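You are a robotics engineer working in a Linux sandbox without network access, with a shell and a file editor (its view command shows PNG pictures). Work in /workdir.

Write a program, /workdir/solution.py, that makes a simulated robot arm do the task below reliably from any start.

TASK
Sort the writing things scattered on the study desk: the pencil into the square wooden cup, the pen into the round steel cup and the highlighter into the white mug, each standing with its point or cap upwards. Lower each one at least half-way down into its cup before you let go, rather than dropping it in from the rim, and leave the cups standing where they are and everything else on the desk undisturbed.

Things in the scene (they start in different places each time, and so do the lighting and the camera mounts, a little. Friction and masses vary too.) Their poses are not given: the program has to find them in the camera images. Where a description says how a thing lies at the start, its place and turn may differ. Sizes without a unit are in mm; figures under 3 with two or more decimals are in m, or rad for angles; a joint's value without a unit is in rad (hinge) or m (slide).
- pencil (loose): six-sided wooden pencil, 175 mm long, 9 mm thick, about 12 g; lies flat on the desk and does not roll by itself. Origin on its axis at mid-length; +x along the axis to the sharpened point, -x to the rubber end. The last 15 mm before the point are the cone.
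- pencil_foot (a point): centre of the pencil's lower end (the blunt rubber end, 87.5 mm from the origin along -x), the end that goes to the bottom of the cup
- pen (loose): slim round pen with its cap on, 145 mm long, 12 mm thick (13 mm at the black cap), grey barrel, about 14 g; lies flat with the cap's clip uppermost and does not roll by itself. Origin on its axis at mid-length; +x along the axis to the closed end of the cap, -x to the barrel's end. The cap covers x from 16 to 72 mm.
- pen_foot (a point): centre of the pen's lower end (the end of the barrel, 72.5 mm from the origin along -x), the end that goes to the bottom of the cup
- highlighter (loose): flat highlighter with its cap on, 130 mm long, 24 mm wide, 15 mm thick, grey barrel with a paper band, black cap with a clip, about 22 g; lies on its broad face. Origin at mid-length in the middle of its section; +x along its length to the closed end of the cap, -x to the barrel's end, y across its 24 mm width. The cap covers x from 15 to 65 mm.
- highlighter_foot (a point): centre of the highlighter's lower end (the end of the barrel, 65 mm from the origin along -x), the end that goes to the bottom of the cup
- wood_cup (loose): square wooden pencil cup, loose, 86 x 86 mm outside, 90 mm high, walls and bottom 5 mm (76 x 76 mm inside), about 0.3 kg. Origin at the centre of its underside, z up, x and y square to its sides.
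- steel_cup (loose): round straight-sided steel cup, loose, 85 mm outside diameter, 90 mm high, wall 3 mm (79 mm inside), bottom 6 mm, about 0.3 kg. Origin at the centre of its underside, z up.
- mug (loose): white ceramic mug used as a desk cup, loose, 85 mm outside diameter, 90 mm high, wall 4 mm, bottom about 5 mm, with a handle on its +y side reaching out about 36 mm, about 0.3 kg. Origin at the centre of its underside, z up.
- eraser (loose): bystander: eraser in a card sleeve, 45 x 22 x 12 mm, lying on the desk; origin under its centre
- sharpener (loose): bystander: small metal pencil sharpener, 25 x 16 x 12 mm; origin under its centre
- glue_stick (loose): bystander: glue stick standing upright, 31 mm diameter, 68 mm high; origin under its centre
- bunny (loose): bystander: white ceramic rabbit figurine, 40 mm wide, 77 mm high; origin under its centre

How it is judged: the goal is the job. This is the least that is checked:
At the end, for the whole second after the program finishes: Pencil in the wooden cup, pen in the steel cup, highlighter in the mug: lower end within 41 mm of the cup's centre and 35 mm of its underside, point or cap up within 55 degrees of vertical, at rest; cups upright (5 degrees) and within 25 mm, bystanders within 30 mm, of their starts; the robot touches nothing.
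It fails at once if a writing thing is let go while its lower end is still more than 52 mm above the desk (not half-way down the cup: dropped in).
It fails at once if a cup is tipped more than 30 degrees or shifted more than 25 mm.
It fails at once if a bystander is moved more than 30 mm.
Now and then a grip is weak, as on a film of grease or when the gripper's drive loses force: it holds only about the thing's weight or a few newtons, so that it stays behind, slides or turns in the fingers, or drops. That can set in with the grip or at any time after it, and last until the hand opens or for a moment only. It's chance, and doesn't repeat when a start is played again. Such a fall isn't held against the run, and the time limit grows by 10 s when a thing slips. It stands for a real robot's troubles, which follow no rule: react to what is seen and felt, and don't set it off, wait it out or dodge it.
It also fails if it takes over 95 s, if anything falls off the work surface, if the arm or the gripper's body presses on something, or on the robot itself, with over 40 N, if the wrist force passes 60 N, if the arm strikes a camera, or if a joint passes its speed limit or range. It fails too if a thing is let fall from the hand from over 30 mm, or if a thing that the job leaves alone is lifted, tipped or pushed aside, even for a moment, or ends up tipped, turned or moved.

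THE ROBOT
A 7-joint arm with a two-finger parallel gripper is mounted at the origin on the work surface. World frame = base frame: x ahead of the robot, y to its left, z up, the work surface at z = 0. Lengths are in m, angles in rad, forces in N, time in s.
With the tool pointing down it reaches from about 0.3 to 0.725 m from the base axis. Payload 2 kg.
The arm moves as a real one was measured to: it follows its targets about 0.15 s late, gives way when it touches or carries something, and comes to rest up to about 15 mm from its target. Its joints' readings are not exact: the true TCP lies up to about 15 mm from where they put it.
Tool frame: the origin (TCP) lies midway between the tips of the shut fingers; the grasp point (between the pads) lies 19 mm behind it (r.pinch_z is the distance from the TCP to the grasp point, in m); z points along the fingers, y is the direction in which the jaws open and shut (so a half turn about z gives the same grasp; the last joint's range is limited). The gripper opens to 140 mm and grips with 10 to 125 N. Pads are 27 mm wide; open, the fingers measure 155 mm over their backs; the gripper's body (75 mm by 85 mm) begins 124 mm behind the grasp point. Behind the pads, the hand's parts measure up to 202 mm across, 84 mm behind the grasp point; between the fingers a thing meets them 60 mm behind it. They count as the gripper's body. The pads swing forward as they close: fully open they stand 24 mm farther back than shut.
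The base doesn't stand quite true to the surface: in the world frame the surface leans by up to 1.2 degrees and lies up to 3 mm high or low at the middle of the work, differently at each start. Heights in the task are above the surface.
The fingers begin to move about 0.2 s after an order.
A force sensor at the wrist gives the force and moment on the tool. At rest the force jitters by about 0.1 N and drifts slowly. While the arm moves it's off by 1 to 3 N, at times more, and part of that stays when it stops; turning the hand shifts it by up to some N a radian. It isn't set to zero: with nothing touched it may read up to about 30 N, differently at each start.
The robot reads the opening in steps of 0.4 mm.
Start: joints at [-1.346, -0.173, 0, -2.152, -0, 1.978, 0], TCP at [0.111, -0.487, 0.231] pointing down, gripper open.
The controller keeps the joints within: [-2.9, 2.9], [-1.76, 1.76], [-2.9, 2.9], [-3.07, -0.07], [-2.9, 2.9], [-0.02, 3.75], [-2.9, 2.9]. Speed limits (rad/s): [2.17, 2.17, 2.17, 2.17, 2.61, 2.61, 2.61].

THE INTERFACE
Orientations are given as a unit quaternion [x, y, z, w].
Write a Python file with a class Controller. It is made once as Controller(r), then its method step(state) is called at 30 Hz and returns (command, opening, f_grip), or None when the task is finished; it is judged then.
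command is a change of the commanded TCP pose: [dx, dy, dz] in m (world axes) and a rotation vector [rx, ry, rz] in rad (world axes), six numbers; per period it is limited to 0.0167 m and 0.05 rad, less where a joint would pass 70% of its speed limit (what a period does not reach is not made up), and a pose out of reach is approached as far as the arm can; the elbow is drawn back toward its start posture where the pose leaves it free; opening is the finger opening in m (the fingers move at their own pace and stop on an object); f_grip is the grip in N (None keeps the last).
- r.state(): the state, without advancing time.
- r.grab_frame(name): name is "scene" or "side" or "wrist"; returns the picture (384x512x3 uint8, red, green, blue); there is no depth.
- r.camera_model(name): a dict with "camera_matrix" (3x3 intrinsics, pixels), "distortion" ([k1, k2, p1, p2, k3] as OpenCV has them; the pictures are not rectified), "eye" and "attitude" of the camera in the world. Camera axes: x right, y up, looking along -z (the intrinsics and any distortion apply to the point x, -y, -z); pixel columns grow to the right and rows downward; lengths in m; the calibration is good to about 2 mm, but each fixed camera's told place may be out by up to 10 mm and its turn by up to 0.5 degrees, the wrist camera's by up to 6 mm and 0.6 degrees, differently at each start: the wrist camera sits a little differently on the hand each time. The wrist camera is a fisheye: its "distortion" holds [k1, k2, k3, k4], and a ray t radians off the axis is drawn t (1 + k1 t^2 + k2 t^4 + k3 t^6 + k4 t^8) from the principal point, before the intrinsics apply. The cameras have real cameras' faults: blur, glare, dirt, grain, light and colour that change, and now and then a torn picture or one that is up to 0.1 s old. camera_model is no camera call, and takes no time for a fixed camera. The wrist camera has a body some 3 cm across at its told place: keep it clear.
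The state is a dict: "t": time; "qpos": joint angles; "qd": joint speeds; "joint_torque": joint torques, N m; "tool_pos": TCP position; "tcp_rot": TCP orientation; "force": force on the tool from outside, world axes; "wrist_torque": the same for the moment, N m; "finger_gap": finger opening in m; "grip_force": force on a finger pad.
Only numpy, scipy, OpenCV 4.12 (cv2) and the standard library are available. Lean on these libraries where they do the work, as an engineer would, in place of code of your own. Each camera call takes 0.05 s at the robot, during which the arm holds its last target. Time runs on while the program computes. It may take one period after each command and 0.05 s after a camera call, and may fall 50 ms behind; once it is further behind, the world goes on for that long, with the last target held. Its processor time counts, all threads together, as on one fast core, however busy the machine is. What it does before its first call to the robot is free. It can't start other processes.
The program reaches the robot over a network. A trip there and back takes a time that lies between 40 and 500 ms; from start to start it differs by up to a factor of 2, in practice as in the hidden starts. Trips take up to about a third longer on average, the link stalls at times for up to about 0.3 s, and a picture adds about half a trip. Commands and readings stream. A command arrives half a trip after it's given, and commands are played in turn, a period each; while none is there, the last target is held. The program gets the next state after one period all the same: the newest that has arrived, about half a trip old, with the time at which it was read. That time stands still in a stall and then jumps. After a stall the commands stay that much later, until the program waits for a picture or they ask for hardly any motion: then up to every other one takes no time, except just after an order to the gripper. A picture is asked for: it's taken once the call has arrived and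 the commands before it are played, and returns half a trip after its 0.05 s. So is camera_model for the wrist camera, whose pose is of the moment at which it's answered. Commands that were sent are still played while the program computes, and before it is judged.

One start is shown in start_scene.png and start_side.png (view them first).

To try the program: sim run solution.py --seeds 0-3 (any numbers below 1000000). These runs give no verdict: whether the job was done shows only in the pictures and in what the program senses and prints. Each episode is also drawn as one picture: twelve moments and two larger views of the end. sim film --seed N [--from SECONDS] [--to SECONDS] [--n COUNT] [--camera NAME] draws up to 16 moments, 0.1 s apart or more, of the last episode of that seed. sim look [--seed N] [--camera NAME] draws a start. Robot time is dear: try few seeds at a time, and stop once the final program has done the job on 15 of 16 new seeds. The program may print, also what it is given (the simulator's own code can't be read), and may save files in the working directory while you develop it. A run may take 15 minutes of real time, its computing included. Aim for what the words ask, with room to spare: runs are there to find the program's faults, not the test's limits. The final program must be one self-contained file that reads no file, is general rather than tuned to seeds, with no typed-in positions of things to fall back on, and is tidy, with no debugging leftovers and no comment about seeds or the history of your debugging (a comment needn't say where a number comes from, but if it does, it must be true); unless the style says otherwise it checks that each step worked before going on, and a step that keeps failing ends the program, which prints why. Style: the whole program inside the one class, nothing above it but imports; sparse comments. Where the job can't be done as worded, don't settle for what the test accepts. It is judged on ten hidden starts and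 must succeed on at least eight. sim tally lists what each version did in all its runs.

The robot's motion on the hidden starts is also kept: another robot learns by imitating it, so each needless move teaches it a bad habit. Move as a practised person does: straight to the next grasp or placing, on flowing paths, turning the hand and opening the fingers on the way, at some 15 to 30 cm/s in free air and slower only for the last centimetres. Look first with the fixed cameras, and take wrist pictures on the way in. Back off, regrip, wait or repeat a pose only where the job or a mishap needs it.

View /workdir/start_scene.png

View /workdir/start_side.png

```bash
cd /workdir; ls -la; sim --help; sim run --help; sim look --help; sim film --help; nproc; python3 -c "import cv2,scipy,numpy;print(cv2.__version__,scipy.__version__,numpy.__version__)"
```

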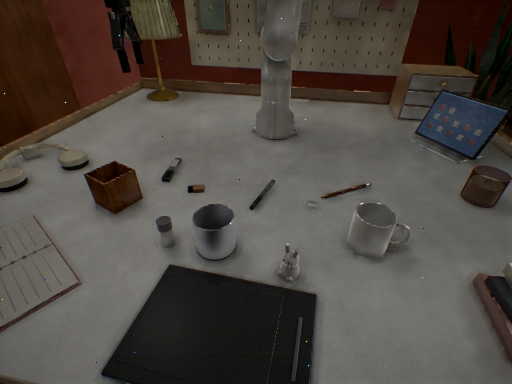

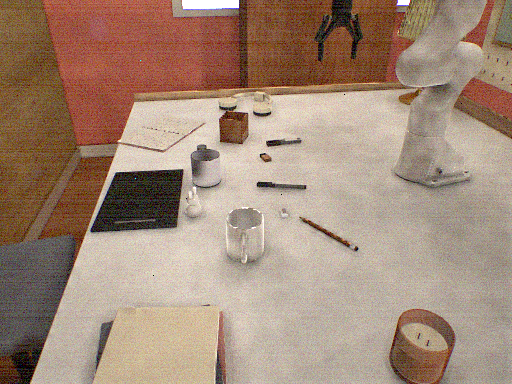

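```text
total 704
drwxr-xr-x  3 agent agent   4096 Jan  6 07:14 .
drwxr-xr-x 23 root  root    4096 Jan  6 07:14 ..
drwxr-xr-x  2 agent agent   4096 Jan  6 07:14 pics
-rw-r--r--  1 agent agent 244304 Jan  1  1970 start_scene.png
-rw-r--r--  1 agent agent 461940 Jan  1  1970 start_side.png
usage: sim [-h] {run,look,film,tally} ...

positional arguments:
  {run,look,film,tally}

options:
  -h, --help            show this help message and exit
usage: sim run [-h] [--seeds SEEDS] [--film] program

positional arguments:
  program

options:
  -h, --help     show this help message and exit
  --seeds SEEDS
  --film
usage: sim look [-h] [--seed SEED] [--camera CAMERA]

options:
  -h, --help       show this help message and exit
  --seed SEED
  --camera CAMERA
usage: sim film [-h] [--seed SEED] [--from START] [--to STOP] [--n N]
                [--camera CAMERA]

options:
  -h, --help       show this help message and exit
  --seed SEED
  --from START
  --to STOP
  --n N
  --camera CAMERA
4
4.12.0 1.16.1 2.3.5
```

```bash
cd /workdir; for s in 0 1 2 3 4 5; do sim look --seed $s; done; sim look --seed 0 --camera wrist; ls -la pics; sim tally
```

```text
picture: /workdir/pics/look_1.png
picture: /workdir/pics/look_2.png
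picture: /workdir/pics/look_3.png
picture: /workdir/pics/look_4.png
picture: /workdir/pics/look_5.png
picture: /workdir/pics/look_6.png
picture: /workdir/pics/look_7.png
total 1728
drwxr-xr-x 2 agent agent   4096 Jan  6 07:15 .
drwxr-xr-x 3 agent agent   4096 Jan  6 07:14 ..
-rw-r--r-- 1 agent agent 355753 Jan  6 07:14 look_1.png
-rw-r--r-- 1 agent agent 209844 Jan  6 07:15 look_2.png
-rw-r--r-- 1 agent agent 218987 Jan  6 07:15 look_3.png
-rw-r--r-- 1 agent agent 228420 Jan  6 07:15 look_4.png
-rw-r--r-- 1 agent agent 218091 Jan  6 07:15 look_5.png
-rw-r--r-- 1 agent agent 331224 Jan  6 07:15 look_6.png
-rw-r--r-- 1 agent agent 186712 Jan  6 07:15 look_7.png
no runs yet
```

```bash
cd /workdir; python3 -c "
import cv2,numpy as np
a=[cv2.imread(f'pics/look_{i}.png') for i in range(1,8)]
print([x.shape for x in a])
cv2.imwrite('m.png',np.vstack([np.hstack(a[0:3]),np.hstack(a[3:6])]))"
```

View /workdir/m.png

View /workdir/pics/look_7.png

```text
[(384, 512, 3), (384, 512, 3), (384, 512, 3), (384, 512, 3), (384, 512, 3), (384, 512, 3), (384, 512, 3)]
```

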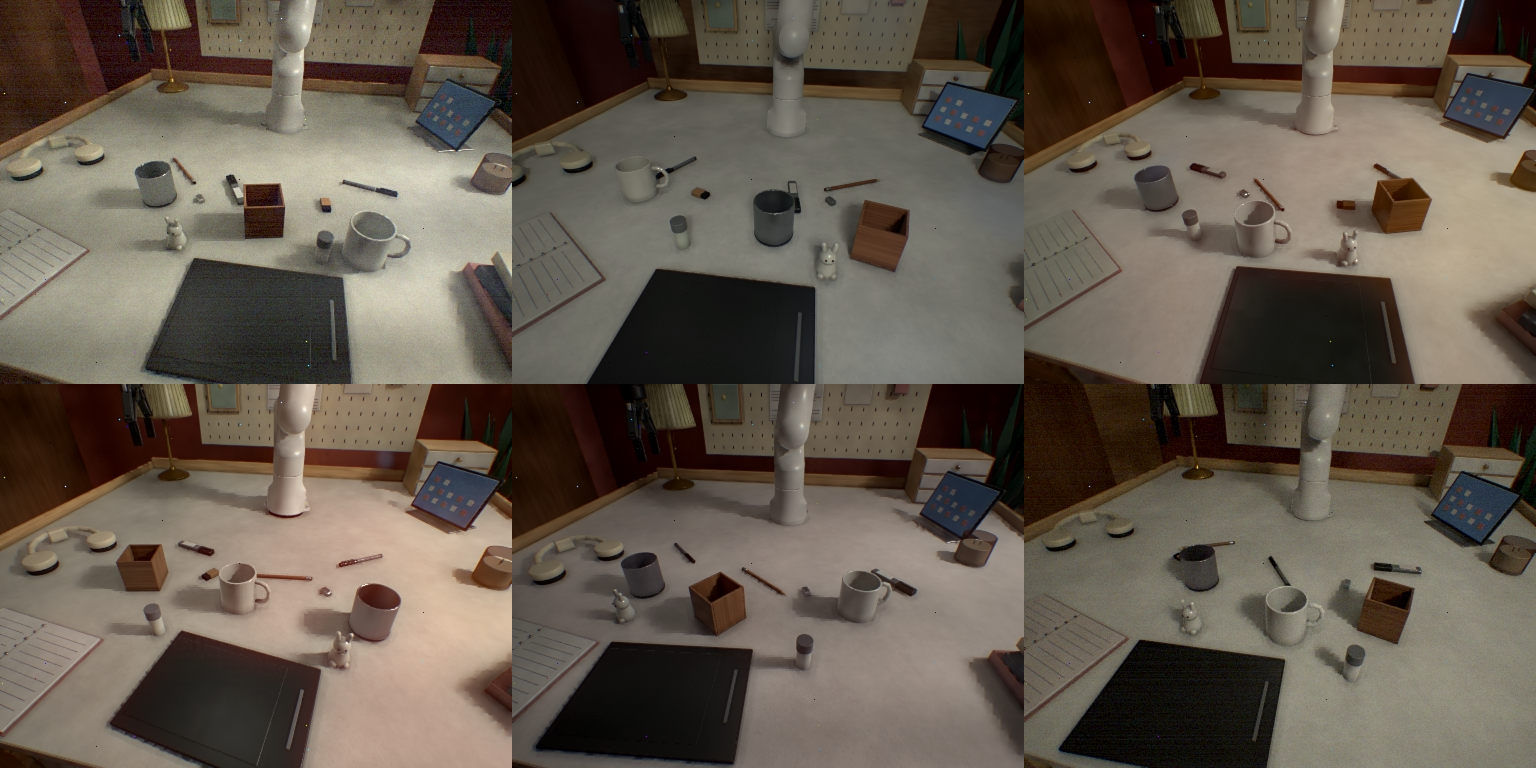

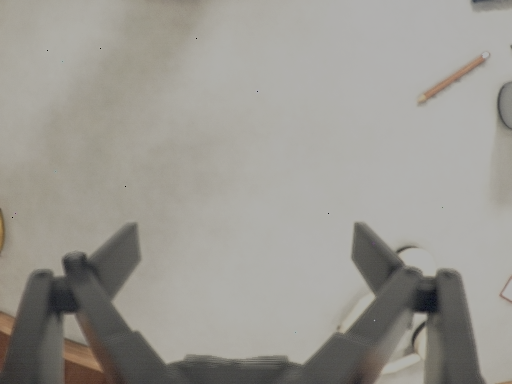

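```bash
mkdir -p /workdir/dev/data; cd /workdir; cat > dev/probe.py <<'E'
import numpy as np, cv2, pickle, time, os
from scipy.spatial.transform import Rotation as R
class Controller:
    def __init__(s,r):
        s.r=r; s.g=s.run(); s.log=[]; s.pics=[]; s.op=0.14
    def step(s,st):
        s.st=st
        try: c=next(s.g)
        except StopIteration:
            pickle.dump((s.log,s.pics),open('/workdir/dev/data/probe_%d.pkl'%int(time.time()*10),'wb')); return None
        s.log.append((dict(st),s.p.copy(),s.R.as_quat(),s.op))
        return c,s.op,30
    def pic(s,n):
        t0=s.r.state()['t']; im=s.r.grab_frame(n); st=s.r.state(); m=s.r.camera_model(n); st2=s.r.state()
        print(n,t0,st['t'],st2['t']); s.pics.append((n,im,m,dict(st),dict(st2)))
    def move(s,p,Rt,T):
        p0=s.p.copy(); R0=s.R; rv=(Rt*R0.inv()).as_rotvec(); n=int(T*30)
        for i in range(1,n+1):
            u=i/n; u=u*u*(3-2*u)
            pn=p0+(np.array(p)-p0)*u; Rn=R.from_rotvec(rv*u)*R0
            c=np.r_[pn-s.p,(Rn*s.R.inv()).as_rotvec()]; s.p=pn; s.R=Rn
            yield c
    def wait(s,T):
        for i in range(int(T*30)): yield np.zeros(6)
    def run(s):
        s.p=np.array(s.st['tool_pos']); s.R=R.from_quat(s.st['tcp_rot'])
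        print(s.st, s.r.pinch_z, [a for a in dir(s.r) if a[0]!='_'])
        for n in ('scene','side','wrist'):
            s.pic(n); print(s.pics[-1][2])
        print(s.R.as_matrix())
        D=lambda yaw: R.from_euler('z',yaw)*R.from_euler('x',np.pi)
        y0=np.arctan2(s.R.as_matrix()[1,0],s.R.as_matrix()[0,0]); print(y0)
        R1=R.from_euler('z',1.346)*s.R
        yield from s.move([.42,0,.25],R1,2.5); yield from s.wait(1); s.pic('wrist')
        for o in (.08,.04,.012,0,.04):
            s.op=o; yield from s.wait(1.0); s.pic('wrist')
        yield from s.move([.36,-.12,.04],R1,1.5); yield from s.wait(.7); s.pic('wrist')
        f0=np.array(s.st['force'])
        for i in range(150):
            if s.st['force'][2]-f0[2]>12: break
            s.p=s.p+[0,0,-.0005]; yield np.array([0,0,-.0005,0,0,0])
        yield from s.wait(1); s.pic('wrist')
        yield from s.move(s.p+[0,0,.1],R1,1)
        yield from s.wait(.5)
E
time sim run dev/probe.py --seeds 0
```

```text
seed 0: ran (21.49 s)
  peaks (forces smoothed over 0.04 s; joint_speed as a share of its limit): {'wrist_N': 9.83, 'joint_speed': 0.29}
  printed:
    {'t': 0.0, 'qpos': array([-1.34602326e+00, -1.69995847e-01,  4.46172494e-05, -2.15103423e+00,
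           -1.45144707e-07,  1.97829703e+00,  4.39836163e-05]), 'qd': array([-0.00115352, -0.00041594, -0.00092673,  0.00013114,  0.00059995,
            0.00194293,  0.00023737]), 'joint_torque': array([ -0.08676742, -25.95509802,  -0.25126473,  24.31654608,
             0.65928455,   2.6377268 ,  -0.05006733]), 'tool_pos': array([ 0.11144742, -0.48734863,  0.22979958]), 'tcp_rot': array([ 0.78194721, -0.62334315, -0.00107423, -0.00085135]), 'force': array([  4.33088476,   8.35103114, -13.98970356]), 'wrist_torque': array([ 0.27463548, -0.00694739,  0.07761843]), 'grip_force': 0.0, 'finger_gap': 0.13984} 0.0188 ['IKError', 'camera_model', 'grab_frame', 'pinch_z', 'state']
    scene 0.0 0.1583 0.1583
    {'camera_matrix': array([[278.592,   0.   , 259.244],
           [  0.   , 278.592, 194.86 ],
           [  0.   ,   0.   ,   1.   ]]), 'distortion': array([0., 0., 0., 0., 0.]), 'eye': array([1.04840597, 0.12094964, 0.46592271]), 'attitude': array([0.28586448, 0.33994332, 0.70068212, 0.55835885])}
    side 0.1583 0.4 0.4
    {'camera_matrix': array([[391.672,   0.   , 253.028],
           [  0.   , 391.672, 173.652],
           [  0.   ,   0.   ,   1.   ]]), 'distortion': array([0., 0., 0., 0., 0.]), 'eye': array([0.68422323, 0.99394559, 0.57427562]), 'attitude': array([0.0507571 , 0.51251819, 0.85497227, 0.06141039])}
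    wrist 0.4 0.6083 0.775
    {'camera_matrix': array([[335.44,   0.  , 255.5 ],
           [  0.  , 335.2 , 191.5 ],
           [  0.  ,   0.  ,   1.  ]]), 'distortion': array([-0.012,  0.   ,  0.   ,  0.   ]), 'eye': array([ 0.10251452, -0.41361253,  0.45480511]), 'attitude': array([-0.11242044, -0.01245207,  0.11081738,  0.98738346])}
    [[ 2.22884329e-01 -9.74844702e-01 -6.18611877e-04]
     [-9.74841044e-01 -2.22885188e-01  2.67065121e-03]
     [-2.74134961e-03  7.80194415e-06 -9.99996242e-01]]
    -1.346023235701932
    wrist 4.2667 4.525 4.6417
    wrist 5.6417 5.8917 6.0333
    wrist 7.0333 7.275 7.3917
    wrist 8.3583 8.6667 8.8
    wrist 9.8 10.0917 10.2083
    wrist 11.225 11.4583 11.6333
    wrist 13.825 14.0833 14.2083
    wrist 18.1333 18.375 18.5417
seed 0 drawn, picture: /workdir/pics/film_1_0.png
1 run

real	0m31.541s
user	0m0.020s
sys	0m0.024s
```

```bash
cd /workdir; cat > dev/an1.py <<'E'
import numpy as np, cv2, pickle, glob
from scipy.spatial.transform import Rotation as R
np.set_printoptions(precision=4,suppress=True,linewidth=160)
log,pics=pickle.load(open(sorted(glob.glob('dev/data/probe_*'))[-1],'rb'))
def fk(q):
    a=[0,0,0,.0825,-.0825,0,.088];d=[.333,0,.316,0,.384,0,.107];al=np.array([0,-1,1,1,-1,1,1])*np.pi/2
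    T=np.eye(4)
    for i in range(7):
        ca,sa,c,s=np.cos(al[i]),np.sin(al[i]),np.cos(q[i]),np.sin(q[i])
        T=T@np.array([[c,-s,0,a[i]],[s*ca,c*ca,-sa,-sa*d[i]],[s*sa,c*sa,ca,ca*d[i]],[0,0,0,1]])
    return T
for k in (0,60,100,300):
    st=log[k][0];T=fk(st['qpos']); print(T[:3,:3].T@(st['tool_pos']-T[:3,3]),R.from_matrix(T[:3,:3].T@R.from_quat(st['tcp_rot']).as_matrix()).as_rotvec())
for n,im,m,st,st2 in pics[2:]:
    Rt=R.from_quat(st2['tcp_rot']); print(Rt.inv().apply(m['eye']-st2['tool_pos']),(Rt.inv()*R.from_quat(m['attitude'])).as_quat(),st['finger_gap'])
for i,(st,p,q,op) in enumerate(log):
    if i%5==0: print(i,round(st['t'],2),p,(st['tool_pos']-p)*1000,(R.from_quat(st['tcp_rot'])*R.from_quat(q).inv()).as_rotvec()*57.3,st['force'],op,round(st['finger_gap'],4),round(st['grip_force'],1))
a=[p[1][:,:,::-1] for p in pics[2:]]
cv2.imwrite('m.png',np.vstack([np.hstack(a[0:3]),np.hstack(a[3:6]),np.hstack(a[6:9])]))
E
python3 dev/an1.py
```

View /workdir/m.png

View /workdir/pics/film_1_0.png

```text
[ 0.     -0.      0.2439] [ 0. -0. -0.]
[ 0.     -0.      0.2439] [ 0.  0. -0.]
[ 0.     -0.      0.2439] [ 0.  0. -0.]
[ 0.     -0.      0.2439] [ 0.  0. -0.]
[-0.0745 -0.0077 -0.2248] [-0.7029  0.702   0.0808 -0.0811] 0.13984
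[-0.0745 -0.0077 -0.2248] [-0.7029  0.702   0.0808 -0.0811] 0.13984
[-0.0745 -0.0077 -0.2248] [-0.7029  0.702   0.0808 -0.0811] 0.079856
[-0.0745 -0.0077 -0.2248] [-0.7029  0.702   0.0807 -0.0811] 0.040112
[-0.0745 -0.0077 -0.2248] [-0.7029  0.702   0.0808 -0.0811] 0.012144
[-0.0745 -0.0077 -0.2248] [-0.7029  0.702   0.0808 -0.0811] 0.0
[-0.0745 -0.0077 -0.2248] [-0.7029  0.702   0.0808 -0.0811] 0.040112
[-0.0745 -0.0077 -0.2248] [-0.7029  0.702   0.0808 -0.0811] 0.040112
[-0.0745 -0.0078 -0.2248] [-0.7029  0.702   0.0808 -0.0811] 0.040112
0 0.0 [ 0.1116 -0.4871  0.2298] [-0.1631 -0.2576 -0.0107] [-0.      0.     -0.0408] [  4.3309   8.351  -13.9897] 0.14 0.1398 0.0
5 0.93 [ 0.1171 -0.4785  0.2302] [-5.602  -8.8767 -0.3833] [-0.002  -0.0015 -1.3985] [  4.2644   8.4709 -14.2409] 0.14 0.1398 0.0
10 1.08 [ 0.1294 -0.459   0.231 ] [-17.9324 -28.3806  -1.189 ] [-0.0021  0.0009 -4.4798] [  4.0824   8.2774 -14.0311] 0.14 0.1398 0.0
15 1.27 [ 0.1476 -0.4303  0.2322] [-29.1825 -51.9795  -4.0636] [ 0.1815  0.1536 -8.0507] [  3.4068   7.7308 -14.1663] 0.14 0.1398 0.0
20 1.44 [ 0.1705 -0.3941  0.2337] [-38.7564 -73.3648  -5.8821] [  0.2149   0.3921 -11.3237] [  3.6749   6.2239 -14.4244] 0.14 0.1398 0.0
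25 1.58 [ 0.197  -0.3523  0.2354] [-49.8736 -92.4173  -6.0204] [  0.2023   0.704  -14.3855] [  3.4674   8.617  -13.5876] 0.14 0.1398 0.0
30 1.77 [ 0.226  -0.3064  0.2373] [-51.7438 -96.8932  -4.8652] [  0.2406   0.8702 -15.5913] [  3.2967  10.0683 -14.8874] 0.14 0.1398 0.0
35 1.91 [ 0.2565 -0.2583  0.2393] [ -58.8663 -108.0606   -4.7539] [  0.1861   0.9087 -17.7446] [  4.4659   7.341  -13.677 ] 0.14 0.1398 0.0
40 2.07 [ 0.2873 -0.2097  0.2413] [ -61.6409 -112.0561   -4.6582] [  0.0498   0.8887 -18.7324] [  4.1754   7.1418 -14.5179] 0.14 0.1398 0.0
45 2.25 [ 0.3173 -0.1622  0.2433] [ -57.8194 -105.1273   -4.0084] [ -0.2489   0.7341 -17.9756] [  4.5121   8.1006 -12.6386] 0.14 0.1398 0.0
50 2.43 [ 0.3454 -0.1178  0.2451] [-52.2044 -94.8858  -3.1983] [ -0.6545   0.3776 -16.5759] [  4.3694   8.6475 -15.591 ] 0.14 0.1398 0.0
55 2.59 [ 0.3706 -0.078   0.2468] [-49.5691 -88.8577  -3.2109] [ -0.9423  -0.0412 -15.7484] [  2.6336   7.8006 -13.3842] 0.14 0.1398 0.0
60 2.77 [ 0.3918 -0.0446  0.2482] [-47.0541 -73.7004  -4.9273] [ -1.105   -0.1674 -13.6355] [  5.1282  10.494  -16.0889] 0.14 0.1398 0.0
65 2.93 [ 0.4077 -0.0194  0.2492] [-42.2739 -59.1774  -1.9271] [ -1.3883  -0.4794 -11.2366] [  3.7155   9.2796 -13.6644] 0.14 0.1398 0.0
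70 3.1 [ 0.4175 -0.004   0.2498] [-33.7574 -41.3065  -0.3682] [-1.2141 -0.2939 -8.2455] [  4.477    9.9163 -13.3134] 0.14 0.1398 0.0
75 3.25 [0.42 0.   0.25] [-21.4334 -21.0854  -0.3584] [-0.5861 -0.1259 -5.1689] [  3.9078   8.0603 -13.5231] 0.14 0.1398 0.0
80 3.44 [0.42 0.   0.25] [-8.8695 -0.3801 -0.8763] [ 0.2749  0.1468 -2.1787] [  3.6897   8.5467 -13.3878] 0.14 0.1398 0.0
85 3.58 [0.42 0.   0.25] [-5.8158  3.5271 -1.3326] [ 0.3037  0.3828 -1.2032] [  3.67     8.3876 -14.2795] 0.14 0.1398 0.0
90 3.77 [0.42 0.   0.25] [-5.9238  1.5628 -0.8603] [ 0.3909  0.4467 -0.8204] [  3.3518   7.65   -13.9887] 0.14 0.1398 0.0
95 3.92 [0.42 0.   0.25] [-6.1624  1.7562 -0.1951] [ 0.4531  0.4196 -0.3918] [  3.138    8.0659 -14.2493] 0.14 0.1398 0.0
100 4.1 [0.42 0.   0.25] [-6.5313  2.0106 -0.0199] [0.5065 0.4665 0.1052] [  3.3378   7.8556 -14.0506] 0.14 0.1398 0.0
105 4.27 [0.42 0.   0.25] [-6.8812  1.9482 -0.1414] [0.5875 0.5403 0.4964] [  3.5445   7.8709 -13.9479] 0.08 0.1398 0.0
110 4.8 [0.42 0.   0.25] [-6.9347  2.355  -0.3473] [0.6985 0.5921 0.9396] [  3.4713   8.0261 -14.2485] 0.08 0.1398 0.0
115 4.97 [0.42 0.   0.25] [-6.949   2.036  -0.2051] [0.6539 0.5856 0.9399] [  3.4791   7.7868 -14.5324] 0.08 0.1376 0.0
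120 5.13 [0.42 0.   0.25] [-7.0331  1.9597  0.0239] [0.6492 0.5766 0.9363] [  3.1244   7.781  -14.3883] 0.08 0.099 0.0
125 5.32 [0.42 0.   0.25] [-7.0008  2.0757 -0.0775] [0.6665 0.5943 0.9409] [  3.1794   7.8129 -14.0966] 0.08 0.0799 0.0
130 5.47 [0.42 0.   0.25] [-7.0242  2.0369 -0.1164] [0.6728 0.609  0.9384] [  3.2261   7.8833 -14.0318] 0.08 0.0799 0.0
135 5.64 [0.42 0.   0.25] [-7.0435  2.065  -0.0774] [0.6746 0.6133 0.9458] [  3.3254   7.9487 -14.1409] 0.04 0.0799 0.0
140 6.18 [0.42 0.   0.25] [-7.027   2.2861 -0.1579] [0.7026 0.6343 0.9607] [  3.2932   7.9207 -14.0475] 0.04 0.0799 0.0
145 6.35 [0.42 0.   0.25] [-7.0405  2.0791 -0.1182] [0.6811 0.633  0.9518] [  3.4083   8.0742 -13.8878] 0.04 0.0791 0.0
150 6.51 [0.42 0.   0.25] [-7.0672  2.0087  0.0215] [0.6731 0.626  0.9494] [  3.1116   7.843  -14.0652] 0.04 0.0416 0.0
155 6.67 [0.42 0.   0.25] [-7.0885  2.0573 -0.0083] [0.6802 0.6353 0.9528] [  3.3382   8.0393 -13.8883] 0.04 0.0401 0.0
160 6.86 [0.42 0.   0.25] [-7.0442  2.0798  0.0108] [0.6829 0.6338 0.956 ] [  3.0822   8.0047 -14.0875] 0.04 0.0401 0.0
165 7.03 [0.42 0.   0.25] [-7.0688  2.0755 -0.0103] [0.685  0.6424 0.9576] [  3.5092   7.7213 -14.0593] 0.012 0.0401 0.0
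170 7.55 [0.42 0.   0.25] [-7.0823  2.1909 -0.0521] [0.7012 0.6538 0.9663] [  3.3454   8.0332 -13.8685] 0.012 0.0401 0.0
175 7.72 [0.42 0.   0.25] [-7.089   2.0925 -0.014 ] [0.6842 0.6507 0.9652] [  3.2496   7.951  -14.1267] 0.012 0.0361 0.0
180 7.89 [0.42 0.   0.25] [-7.1122  2.0278  0.0294] [0.6858 0.6517 0.956 ] [  3.6286   8.0256 -14.0832] 0.012 0.0121 0.0
185 8.04 [0.42 0.   0.25] [-7.1196  2.0448  0.0085] [0.6852 0.6555 0.9629] [  3.3144   8.243  -14.1348] 0.012 0.0121 0.0
190 8.22 [0.42 0.   0.25] [-7.1288  2.0644  0.0202] [0.6876 0.6586 0.9632] [  3.4298   7.9934 -13.9542] 0.012 0.0121 0.0
195 8.36 [0.42 0.   0.25] [-7.1195  2.0563  0.0217] [0.6895 0.6594 0.9595] [  3.4938   7.8727 -14.0892] 0 0.0121 0.0
200 8.97 [0.42 0.   0.25] [-7.1435  2.151  -0.0289] [0.7011 0.6708 0.9682] [  3.3892   7.9905 -13.9935] 0 0.0121 0.0
205 9.12 [0.42 0.   0.25] [-7.1216  2.0733  0.0245] [0.6904 0.6631 0.9671] [  3.4756   8.1971 -13.7974] 0 0.011 0.0
210 9.31 [0.42 0.   0.25] [-7.1397  2.0302  0.0312] [0.6876 0.665  0.964 ] [  3.4884   7.7762 -13.9676] 0 0.0 0.0
215 9.45 [0.42 0.   0.25] [-7.1538  2.0693  0.0284] [0.6899 0.6683 0.9685] [  3.5294   8.0439 -14.154 ] 0 0.0 0.0
220 9.63 [0.42 0.   0.25] [-7.1627  2.0315  0.0112] [0.6886 0.6721 0.9645] [  3.5715   8.1391 -14.1159] 0 0.0 0.0
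225 9.8 [0.42 0.   0.25] [-7.1836  2.0642  0.0039] [0.6891 0.6761 0.9687] [  3.4681   8.1778 -14.1738] 0.04 0.0 0.0
230 10.37 [0.42 0.   0.25] [-7.1755  2.0873 -0.0103] [0.697  0.6778 0.9676] [  3.2234   7.9619 -13.8498] 0.04 0.0 0.0
235 10.54 [0.42 0.   0.25] [-7.1735  2.0308  0.0134] [0.6882 0.6772 0.9707] [  3.6724   7.9881 -13.9626] 0.04 0.0007 0.0
240 10.72 [0.42 0.   0.25] [-7.1804  2.0153  0.0071] [0.6872 0.677  0.9711] [  3.499    7.9585 -13.8284] 0.04 0.0394 0.0
245 10.88 [0.42 0.   0.25] [-7.1761  2.0576  0.0508] [0.6891 0.6725 0.9727] [  3.442    8.0176 -13.6712] 0.04 0.0401 0.0
250 11.05 [0.42 0.   0.25] [-7.1691  2.0621  0.0422] [0.6883 0.6751 0.9735] [  3.5175   8.0077 -13.9495] 0.04 0.0401 0.0
255 11.22 [ 0.4199 -0.0002  0.2497] [-7.0863  2.2192  0.3441] [0.6906 0.677  0.9718] [  3.6575   7.9136 -13.8384] 0.04 0.0401 0.0
260 11.79 [ 0.4171 -0.0058  0.2398] [-4.2757  7.8996 10.2204] [0.693  0.6819 0.9729] [  3.7227   8.0132 -14.4529] 0.04 0.0401 0.0
265 11.96 [ 0.411  -0.018   0.2185] [ 1.7074 19.1701 31.07  ] [0.6549 0.7437 0.9289] [  3.9737   8.2667 -13.5847] 0.04 0.0401 0.0
270 12.13 [ 0.4026 -0.0347  0.1892] [ 7.8198 28.4626 49.5285] [0.5792 1.1058 0.317 ] [  3.8939   7.9207 -13.8159] 0.04 0.0401 0.0
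275 12.3 [ 0.393  -0.054   0.1555] [10.872  35.4855 59.2877] [ 0.5217  1.5648 -0.7097] [  3.2018   8.5872 -14.0002] 0.04 0.0401 0.0
280 12.43 [ 0.3831 -0.0739  0.1207] [14.1959 43.8497 71.3819] [ 0.553   1.7047 -1.0106] [  2.8657   9.0745 -12.7644] 0.04 0.0401 0.0
285 12.62 [ 0.3738 -0.0924  0.0883] [11.6976 40.3002 65.8624] [ 0.6456  1.648  -1.1726] [  3.1603   8.3403 -13.3757] 0.04 0.0401 0.0
290 12.79 [ 0.3662 -0.1075  0.0618] [ 8.4689 35.5546 57.438 ] [ 0.7326  1.4925 -1.2401] [  2.1439   8.5951 -14.14  ] 0.04 0.0401 0.0
295 12.95 [ 0.3613 -0.1173  0.0447] [ 4.6008 28.6137 44.477 ] [ 0.7691  1.2857 -1.2502] [  3.1003   6.9791 -13.367 ] 0.04 0.0401 0.0
300 13.13 [ 0.36 -0.12  0.04] [-1.6207 15.5683 20.9889] [ 0.7883  1.115  -1.2379] [  3.1197   7.5242 -13.6501] 0.04 0.0401 0.0
305 13.28 [ 0.36 -0.12  0.04] [-4.8375  7.1759  5.7625] [ 0.7652  1.0802 -1.1882] [  2.8827   7.4803 -15.314 ] 0.04 0.0401 0.0
310 13.47 [ 0.36 -0.12  0.04] [-4.8625  3.8969 -0.4619] [ 0.6728  1.0811 -1.0787] [  3.1415   8.5374 -14.3212] 0.04 0.0401 0.0
315 13.63 [ 0.36 -0.12  0.04] [-4.3586  3.7217 -0.3638] [ 0.6513  0.9988 -1.0269] [  3.2847   8.186  -13.8707] 0.04 0.0401 0.0
320 13.8 [ 0.36 -0.12  0.04] [-4.389   3.4024 -0.329 ] [ 0.6284  0.9951 -0.9846] [  3.0703   7.8273 -13.7474] 0.04 0.0401 0.0
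325 14.33 [ 0.36   -0.12    0.0375] [-4.5631  2.5501  2.3056] [ 0.4612  1.0253 -0.8899] [  3.3501   8.2069 -13.9392] 0.04 0.0401 0.0
330 14.48 [ 0.36  -0.12   0.035] [-4.5597  2.5349  4.803 ] [ 0.4539  1.0265 -0.8804] [  3.211    8.2403 -13.9009] 0.04 0.0401 0.0
335 14.66 [ 0.36   -0.12    0.0325] [-4.3506  2.1749  7.2053] [ 0.381   0.9837 -0.8411] [  3.015    8.0391 -13.8733] 0.04 0.0401 0.0
340 14.84 [ 0.36 -0.12  0.03] [-4.7915  1.8721  7.3652] [ 0.2873  0.9862 -0.7869] [  3.0985   8.0324 -14.1682] 0.04 0.0401 0.0
345 15.01 [ 0.36   -0.12    0.0275] [-4.9729  1.4877  7.034 ] [ 0.2021  1.0271 -0.7375] [  2.9451   7.8275 -13.9729] 0.04 0.0401 0.0
350 15.17 [ 0.36  -0.12   0.025] [-4.9888  1.1255  7.0428] [ 0.1299  1.0634 -0.6954] [  2.8845   8.3016 -13.7966] 0.04 0.0401 0.0
355 15.33 [ 0.36   -0.12    0.0225] [-5.0537  0.7823  7.1631] [ 0.0601  1.0916 -0.6487] [  3.2705   8.1489 -14.1604] 0.04 0.0401 0.0
360 15.5 [ 0.36 -0.12  0.02] [-5.0836  0.5307  7.3672] [-0.0032  1.1006 -0.6063] [  3.5324   7.6688 -13.7113] 0.04 0.0401 0.0
365 15.68 [ 0.36   -0.12    0.0175] [-5.1961  0.2408  7.2697] [-0.0667  1.1177 -0.5659] [  4.1363   7.9038 -13.841 ] 0.04 0.0401 0.0
370 15.81 [ 0.36  -0.12   0.015] [-5.2737  0.0339  7.7405] [-0.1107  1.134  -0.5405] [  3.4038   7.8408 -13.7845] 0.04 0.0401 0.0
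375 16.0 [ 0.36   -0.12    0.0125] [-5.2893 -0.2493  7.3604] [-0.1691  1.1493 -0.5002] [  3.4521   8.1234 -13.5701] 0.04 0.0401 0.0
380 16.13 [ 0.36 -0.12  0.01] [-5.317  -0.2939  7.8415] [-0.1815  1.1586 -0.4836] [  3.3811   7.9949 -14.0275] 0.04 0.0401 0.0
385 16.32 [ 0.36   -0.12    0.0075] [-5.2964 -0.2737  7.4698] [-0.1786  1.1573 -0.4789] [  3.4033   7.8846 -13.7134] 0.04 0.0401 0.0
390 16.51 [ 0.36  -0.12   0.005] [-5.2742 -0.2743  7.2193] [-0.1754  1.159  -0.4801] [  3.5092   8.3147 -13.8053] 0.04 0.0401 0.0
395 16.68 [ 0.36   -0.12    0.0025] [-5.259  -0.2677  7.3342] [-0.1734  1.1692 -0.4677] [  3.2615   8.3048 -13.6756] 0.04 0.0401 0.0
400 16.84 [ 0.36 -0.12 -0.  ] [-5.1711 -0.2764  7.7189] [-0.1683  1.1607 -0.4785] [  3.8706   8.0975 -13.9817] 0.04 0.0401 0.0
405 16.99 [ 0.36   -0.12   -0.0025] [-5.1994 -0.2346  8.0217] [-0.1687  1.1546 -0.4651] [  3.4657   7.6459 -13.7597] 0.04 0.0401 0.0
410 17.18 [ 0.36  -0.12  -0.004] [-5.1397 -0.2589  7.5352] [-0.1699  1.1429 -0.4676] [-0.1545  9.2159 -5.4547] 0.04 0.0401 4.1
415 17.34 [ 0.36  -0.12  -0.004] [-5.1967 -0.2472  7.5185] [-0.1634  1.1465 -0.4682] [ 0.4446  8.9226 -4.5465] 0.04 0.0401 4.7
420 17.51 [ 0.36  -0.12  -0.004] [-5.1622 -0.2673  7.544 ] [-0.1587  1.1384 -0.4706] [ 0.5346  8.5319 -4.6541] 0.04 0.0401 4.6
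425 17.67 [ 0.36  -0.12  -0.004] [-5.253  -0.2266  7.4943] [-0.1552  1.1487 -0.4731] [ 0.5036  8.5696 -4.6046] 0.04 0.0401 4.5
430 17.82 [ 0.36  -0.12  -0.004] [-5.1809 -0.246   7.5365] [-0.1593  1.1412 -0.4714] [ 0.8563  8.5881 -4.9512] 0.04 0.0401 4.5
435 18.0 [ 0.36  -0.12  -0.004] [-5.2344 -0.2306  7.5107] [-0.1574  1.147  -0.4712] [ 0.8598  8.8845 -4.9105] 0.04 0.0401 4.4
440 18.56 [ 0.36   -0.12   -0.0027] [-5.2261 -0.2402  6.2552] [-0.1606  1.1459 -0.4699] [ 0.6365  8.6106 -5.43  ] 0.04 0.0401 4.2
445 18.73 [ 0.36   -0.12    0.0098] [-5.2323 -0.2465 -6.2663] [-0.1594  1.1473 -0.473 ] [ 1.0144  8.9507 -5.2424] 0.04 0.0401 4.2
450 18.9 [ 0.36   -0.12    0.0312] [ -5.2198  -0.2241 -27.6687] [-0.1641  1.1477 -0.4629] [ 0.9027  8.6218 -5.7614] 0.04 0.0401 4.2
455 19.05 [ 0.36   -0.12    0.0559] [ -4.088   -0.5958 -51.2544] [-0.2238  0.976  -0.4634] [  3.011    7.7113 -14.8398] 0.04 0.0401 0.0
460 19.24 [ 0.36   -0.12    0.0785] [  5.2721  -3.4702 -56.9874] [-0.6054 -0.2933 -0.468 ] [  2.0792   8.1755 -14.6482] 0.04 0.0401 0.0
465 19.4 [ 0.36   -0.12    0.0932] [  7.8332  -4.3537 -45.6511] [-0.6774 -0.5739 -0.5103] [  3.5005   7.2352 -15.6871] 0.04 0.0401 0.0
470 19.57 [ 0.36  -0.12   0.096] [  6.8549  -4.0294 -22.1166] [-0.7374 -0.8002 -0.5253] [  3.6826   7.4078 -13.6884] 0.04 0.0401 0.0
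475 19.75 [ 0.36  -0.12   0.096] [ 4.8951 -3.4006 -4.3591] [-0.8026 -0.9834 -0.5274] [  2.7849   7.7278 -13.1892] 0.04 0.0401 0.0
480 19.88 [ 0.36  -0.12   0.096] [ 3.8842 -3.1227 -1.1693] [-0.8133 -0.9864 -0.5319] [  2.8427   7.7723 -13.8362] 0.04 0.0401 0.0
```

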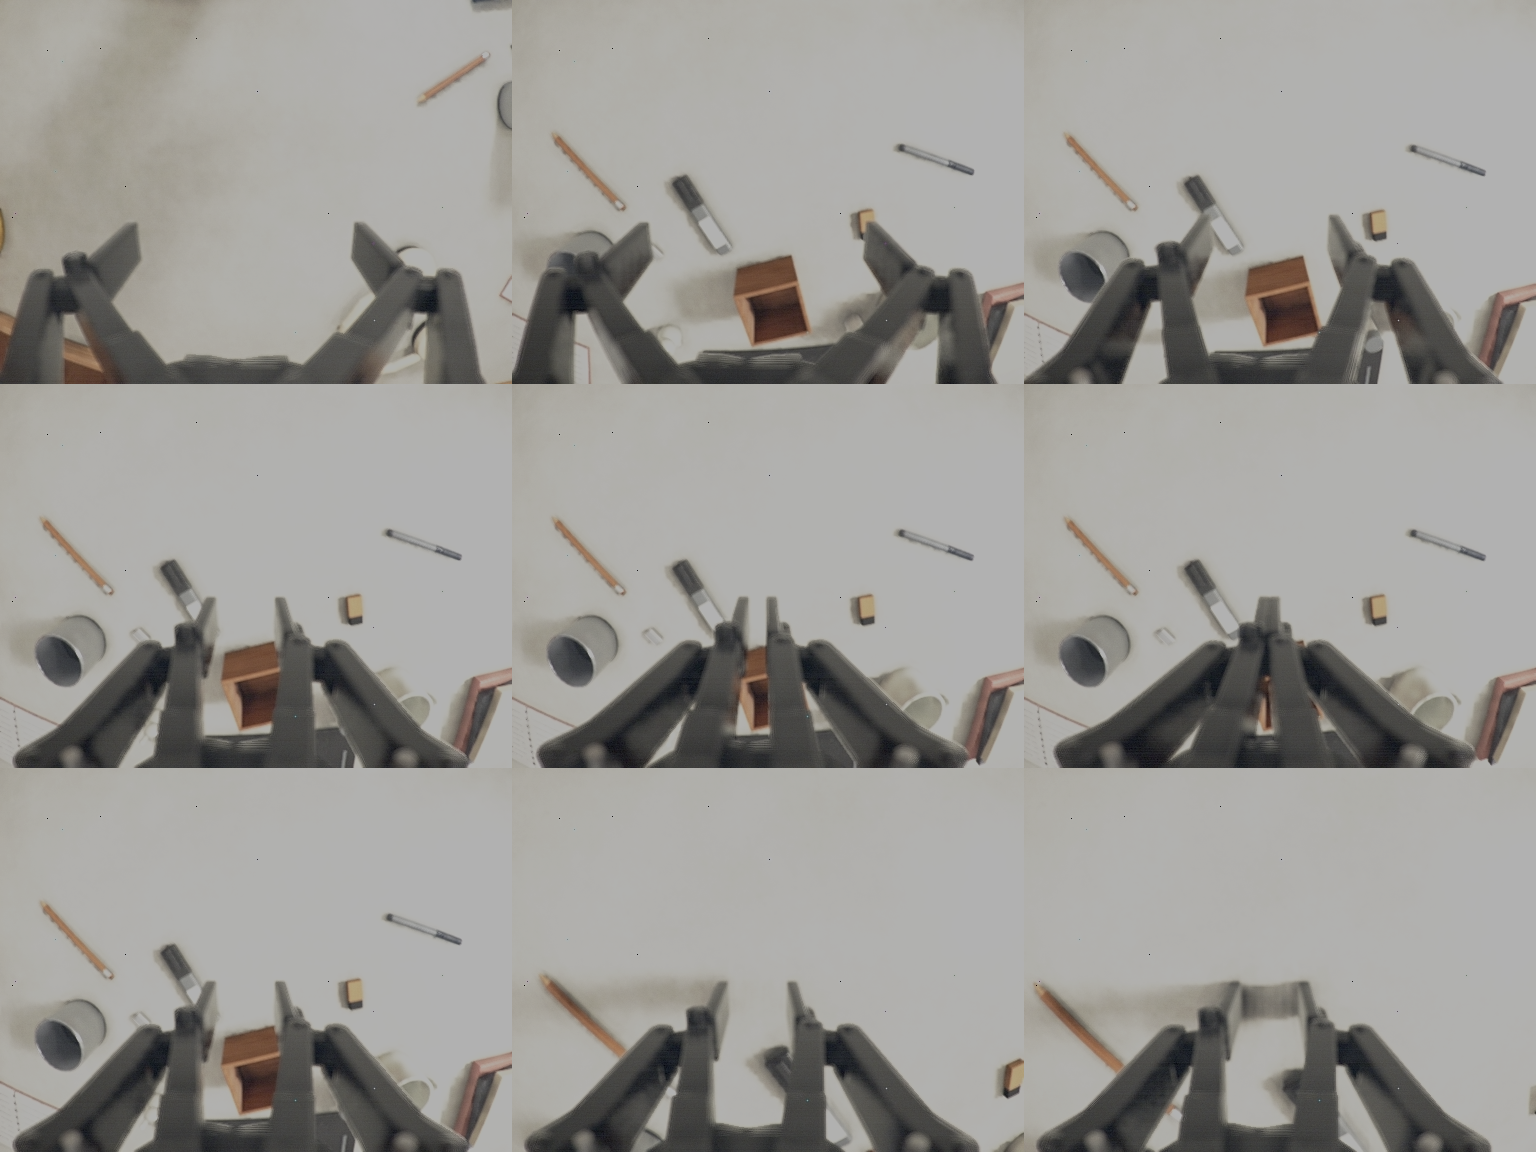

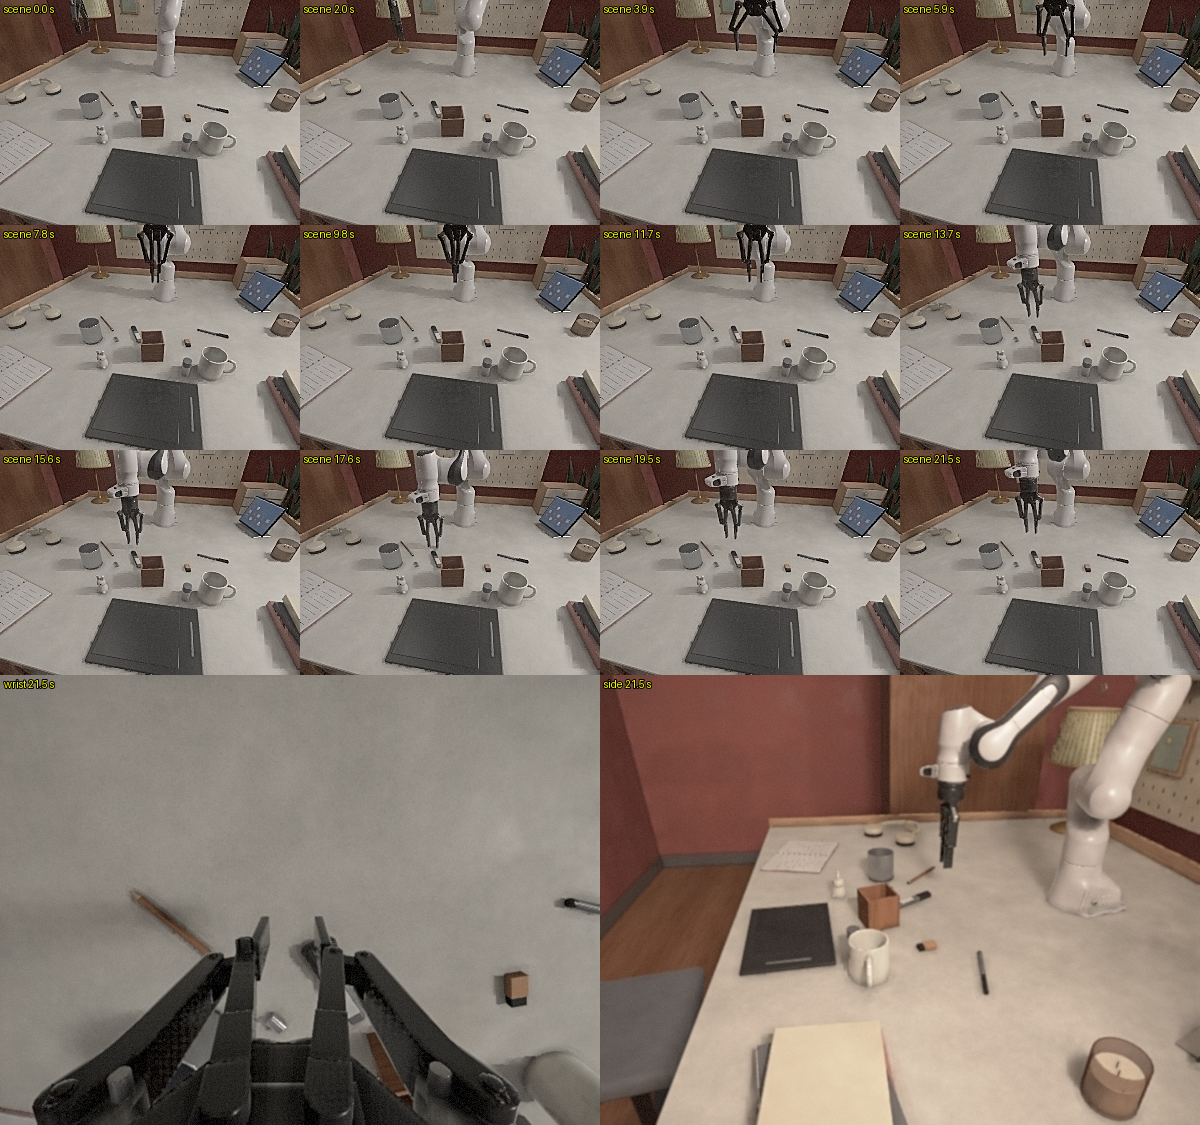

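```bash
cd /workdir; cat > dev/collect.py <<'E'
import numpy as np, cv2, pickle, time, os
from scipy.spatial.transform import Rotation as R
class Controller:
    def __init__(s,r):
        s.r=r; s.g=s.run(); s.log=[]; s.pics=[]; s.op=0.14
    def step(s,st):
        s.st=st
        try: c=next(s.g)
        except StopIteration:
            pickle.dump((s.log,s.pics),open('/workdir/dev/data/%s_%d.pkl'%(s.tag,int(abs(s.pics[0][2]['eye'][1])*1e7)),'wb')); print(int(abs(s.pics[0][2]['eye'][1])*1e7)); return None
        s.log.append((dict(st),s.p.copy(),s.R.as_quat(),s.op))
        return c,s.op,30
    def pic(s,n,model=True):
        im=s.r.grab_frame(n); st=s.r.state(); m=s.r.camera_model(n) if model else None; st2=s.r.state()
        s.pics.append((n,im,m,dict(st),dict(st2)))
    def move(s,p,Rt,T):
        p0=s.p.copy(); R0=s.R; rv=(Rt*R0.inv()).as_rotvec(); n=int(T*30)
        for i in range(1,n+1):
            u=i/n; u=u*u*(3-2*u)
            pn=p0+(np.array(p)-p0)*u; Rn=R.from_rotvec(rv*u)*R0
            c=np.r_[pn-s.p,(Rn*s.R.inv()).as_rotvec()]; s.p=pn; s.R=Rn
            yield c
    def wait(s,T):
        for i in range(int(T*30)): yield np.zeros(6)
    tag='c'
    def run(s):
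        s.p=np.array(s.st['tool_pos']); s.R=R.from_quat(s.st['tcp_rot'])
        for n in ('scene','side','wrist'): s.pic(n)
        s.D=D=lambda yaw,tilt: R.from_euler('z',yaw,degrees=True)*R.from_euler('y',-tilt,degrees=True)*R.from_euler('x',np.pi)
        s.op=.05
        yield from s.move([.55,0,.34],D(0,8),2.2); yield from s.wait(.3); s.pic('wrist')
        yield from s.more()
    def more(s):
        yield np.zeros(6)
E
sed -e "s/tag='c'/tag='ik'/" dev/collect.py > dev/ikprobe.py; cat >> dev/ikprobe.py <<'E'
        D=s.D
        for p,y,t,T in [([.42,0,.2],80,-25,1.5),([.42,0,.2],150,-25,1.5),([.42,0,.2],160,-25,.5),([.58,.1,.27],45,50,2.5),([.58,-.2,.27],-20,50,2),([.42,-.2,.2],-120,-25,2.5),([.42,.2,.2],20,-25,2.5)]:
            yield from s.move(p,D(y,t),T); yield from s.wait(1)
            print(p,y,t,np.round(s.st['qpos'],2),np.round((s.st['tool_pos']-s.p)*1000,1),np.round((R.from_quat(s.st['tcp_rot'])*s.R.inv()).as_rotvec()*57.3,1),np.round(s.st['force'],1))
E
sim run dev/ikprobe.py --seeds 1; sim run dev/collect.py --seeds 2-15 | grep -v -e peaks -e printed -e drawn
```

```text
seed 1: ran (24.99 s)
  peaks (forces smoothed over 0.04 s; joint_speed as a share of its limit): {'wrist_N': 1.9, 'joint_speed': 0.44}
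  printed:
    [0.42, 0, 0.2] 80 -25 [-0.02 -0.22  0.29 -2.3  -0.33  1.85 -0.98] [-5.2  2.5 -0.3] [ 0.4  1.3 -1.4] [ 0.6 -7.  -3.5]
    [0.42, 0, 0.2] 150 -25 [ 0.23 -0.73 -0.07 -2.83 -0.47  2.35 -2.13] [-4.7 -3.7 -2.2] [-0.3  1.6 -1.3] [ 0.  -7.4 -3.4]
    [0.42, 0, 0.2] 160 -25 [ 0.23 -0.78 -0.13 -2.87 -0.47  2.41 -2.35] [-3.6 -7.7 -2.2] [-1.2  1.6 -1.3] [ 0.4 -7.4 -3.8]
    [0.58, 0.1, 0.27] 45 50 [ 0.3  -0.36 -0.34 -2.53  1.05  2.54 -1.68] [-4.3  3.5  0.3] [ 0.1 -0.1  1.9] [ 0.8 -7.  -3.1]
    [0.58, -0.2, 0.27] -20 50 [-0.38 -0.34  0.21 -2.69  0.76  3.24 -0.6 ] [-0.3  3.6 -2.6] [0.4 0.8 1. ] [ 0.9 -7.4 -3.3]
    [0.42, -0.2, 0.2] -120 -25 [-0.87 -0.21  0.14 -2.32  0.48  1.99  1.11] [-2.1 -5.1 -3.4] [-1.7 -0.4  0.9] [ 0.7 -8.  -4.2]
    [0.42, 0.2, 0.2] 20 -25 [ 0.12  0.21  0.33 -1.78 -0.02  1.56  0.13] [ 3.2  1.7 -4.4] [ 0.2 -1.4 -0.8] [ 1.5 -6.9 -3.7]
    1063380
seed 1 drawn, picture: /workdir/pics/film_2_1.png
1 run
seed 2: ran (4.93 s)
    1293287
seed 3: ran (5.11 s)
    1183841
seed 4: ran (4.86 s)
    1464227
seed 5: ran (5.47 s)
    1087794
seed 6: ran (5.29 s)
    1221262
seed 7: ran (5.13 s)
    1053440
seed 8: ran (5.52 s)
    1284337
seed 9: ran (5.03 s)
    1383884
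seed 10: ran (5.05 s)
    1312999
seed 11: ran (4.9 s)
    1465299
seed 12: ran (5.13 s)
    1395895
seed 13: ran (4.86 s)
    1278788
seed 14: ran (5.0 s)
    1224013
seed 15: ran (5.03 s)
    955261
14 run
```

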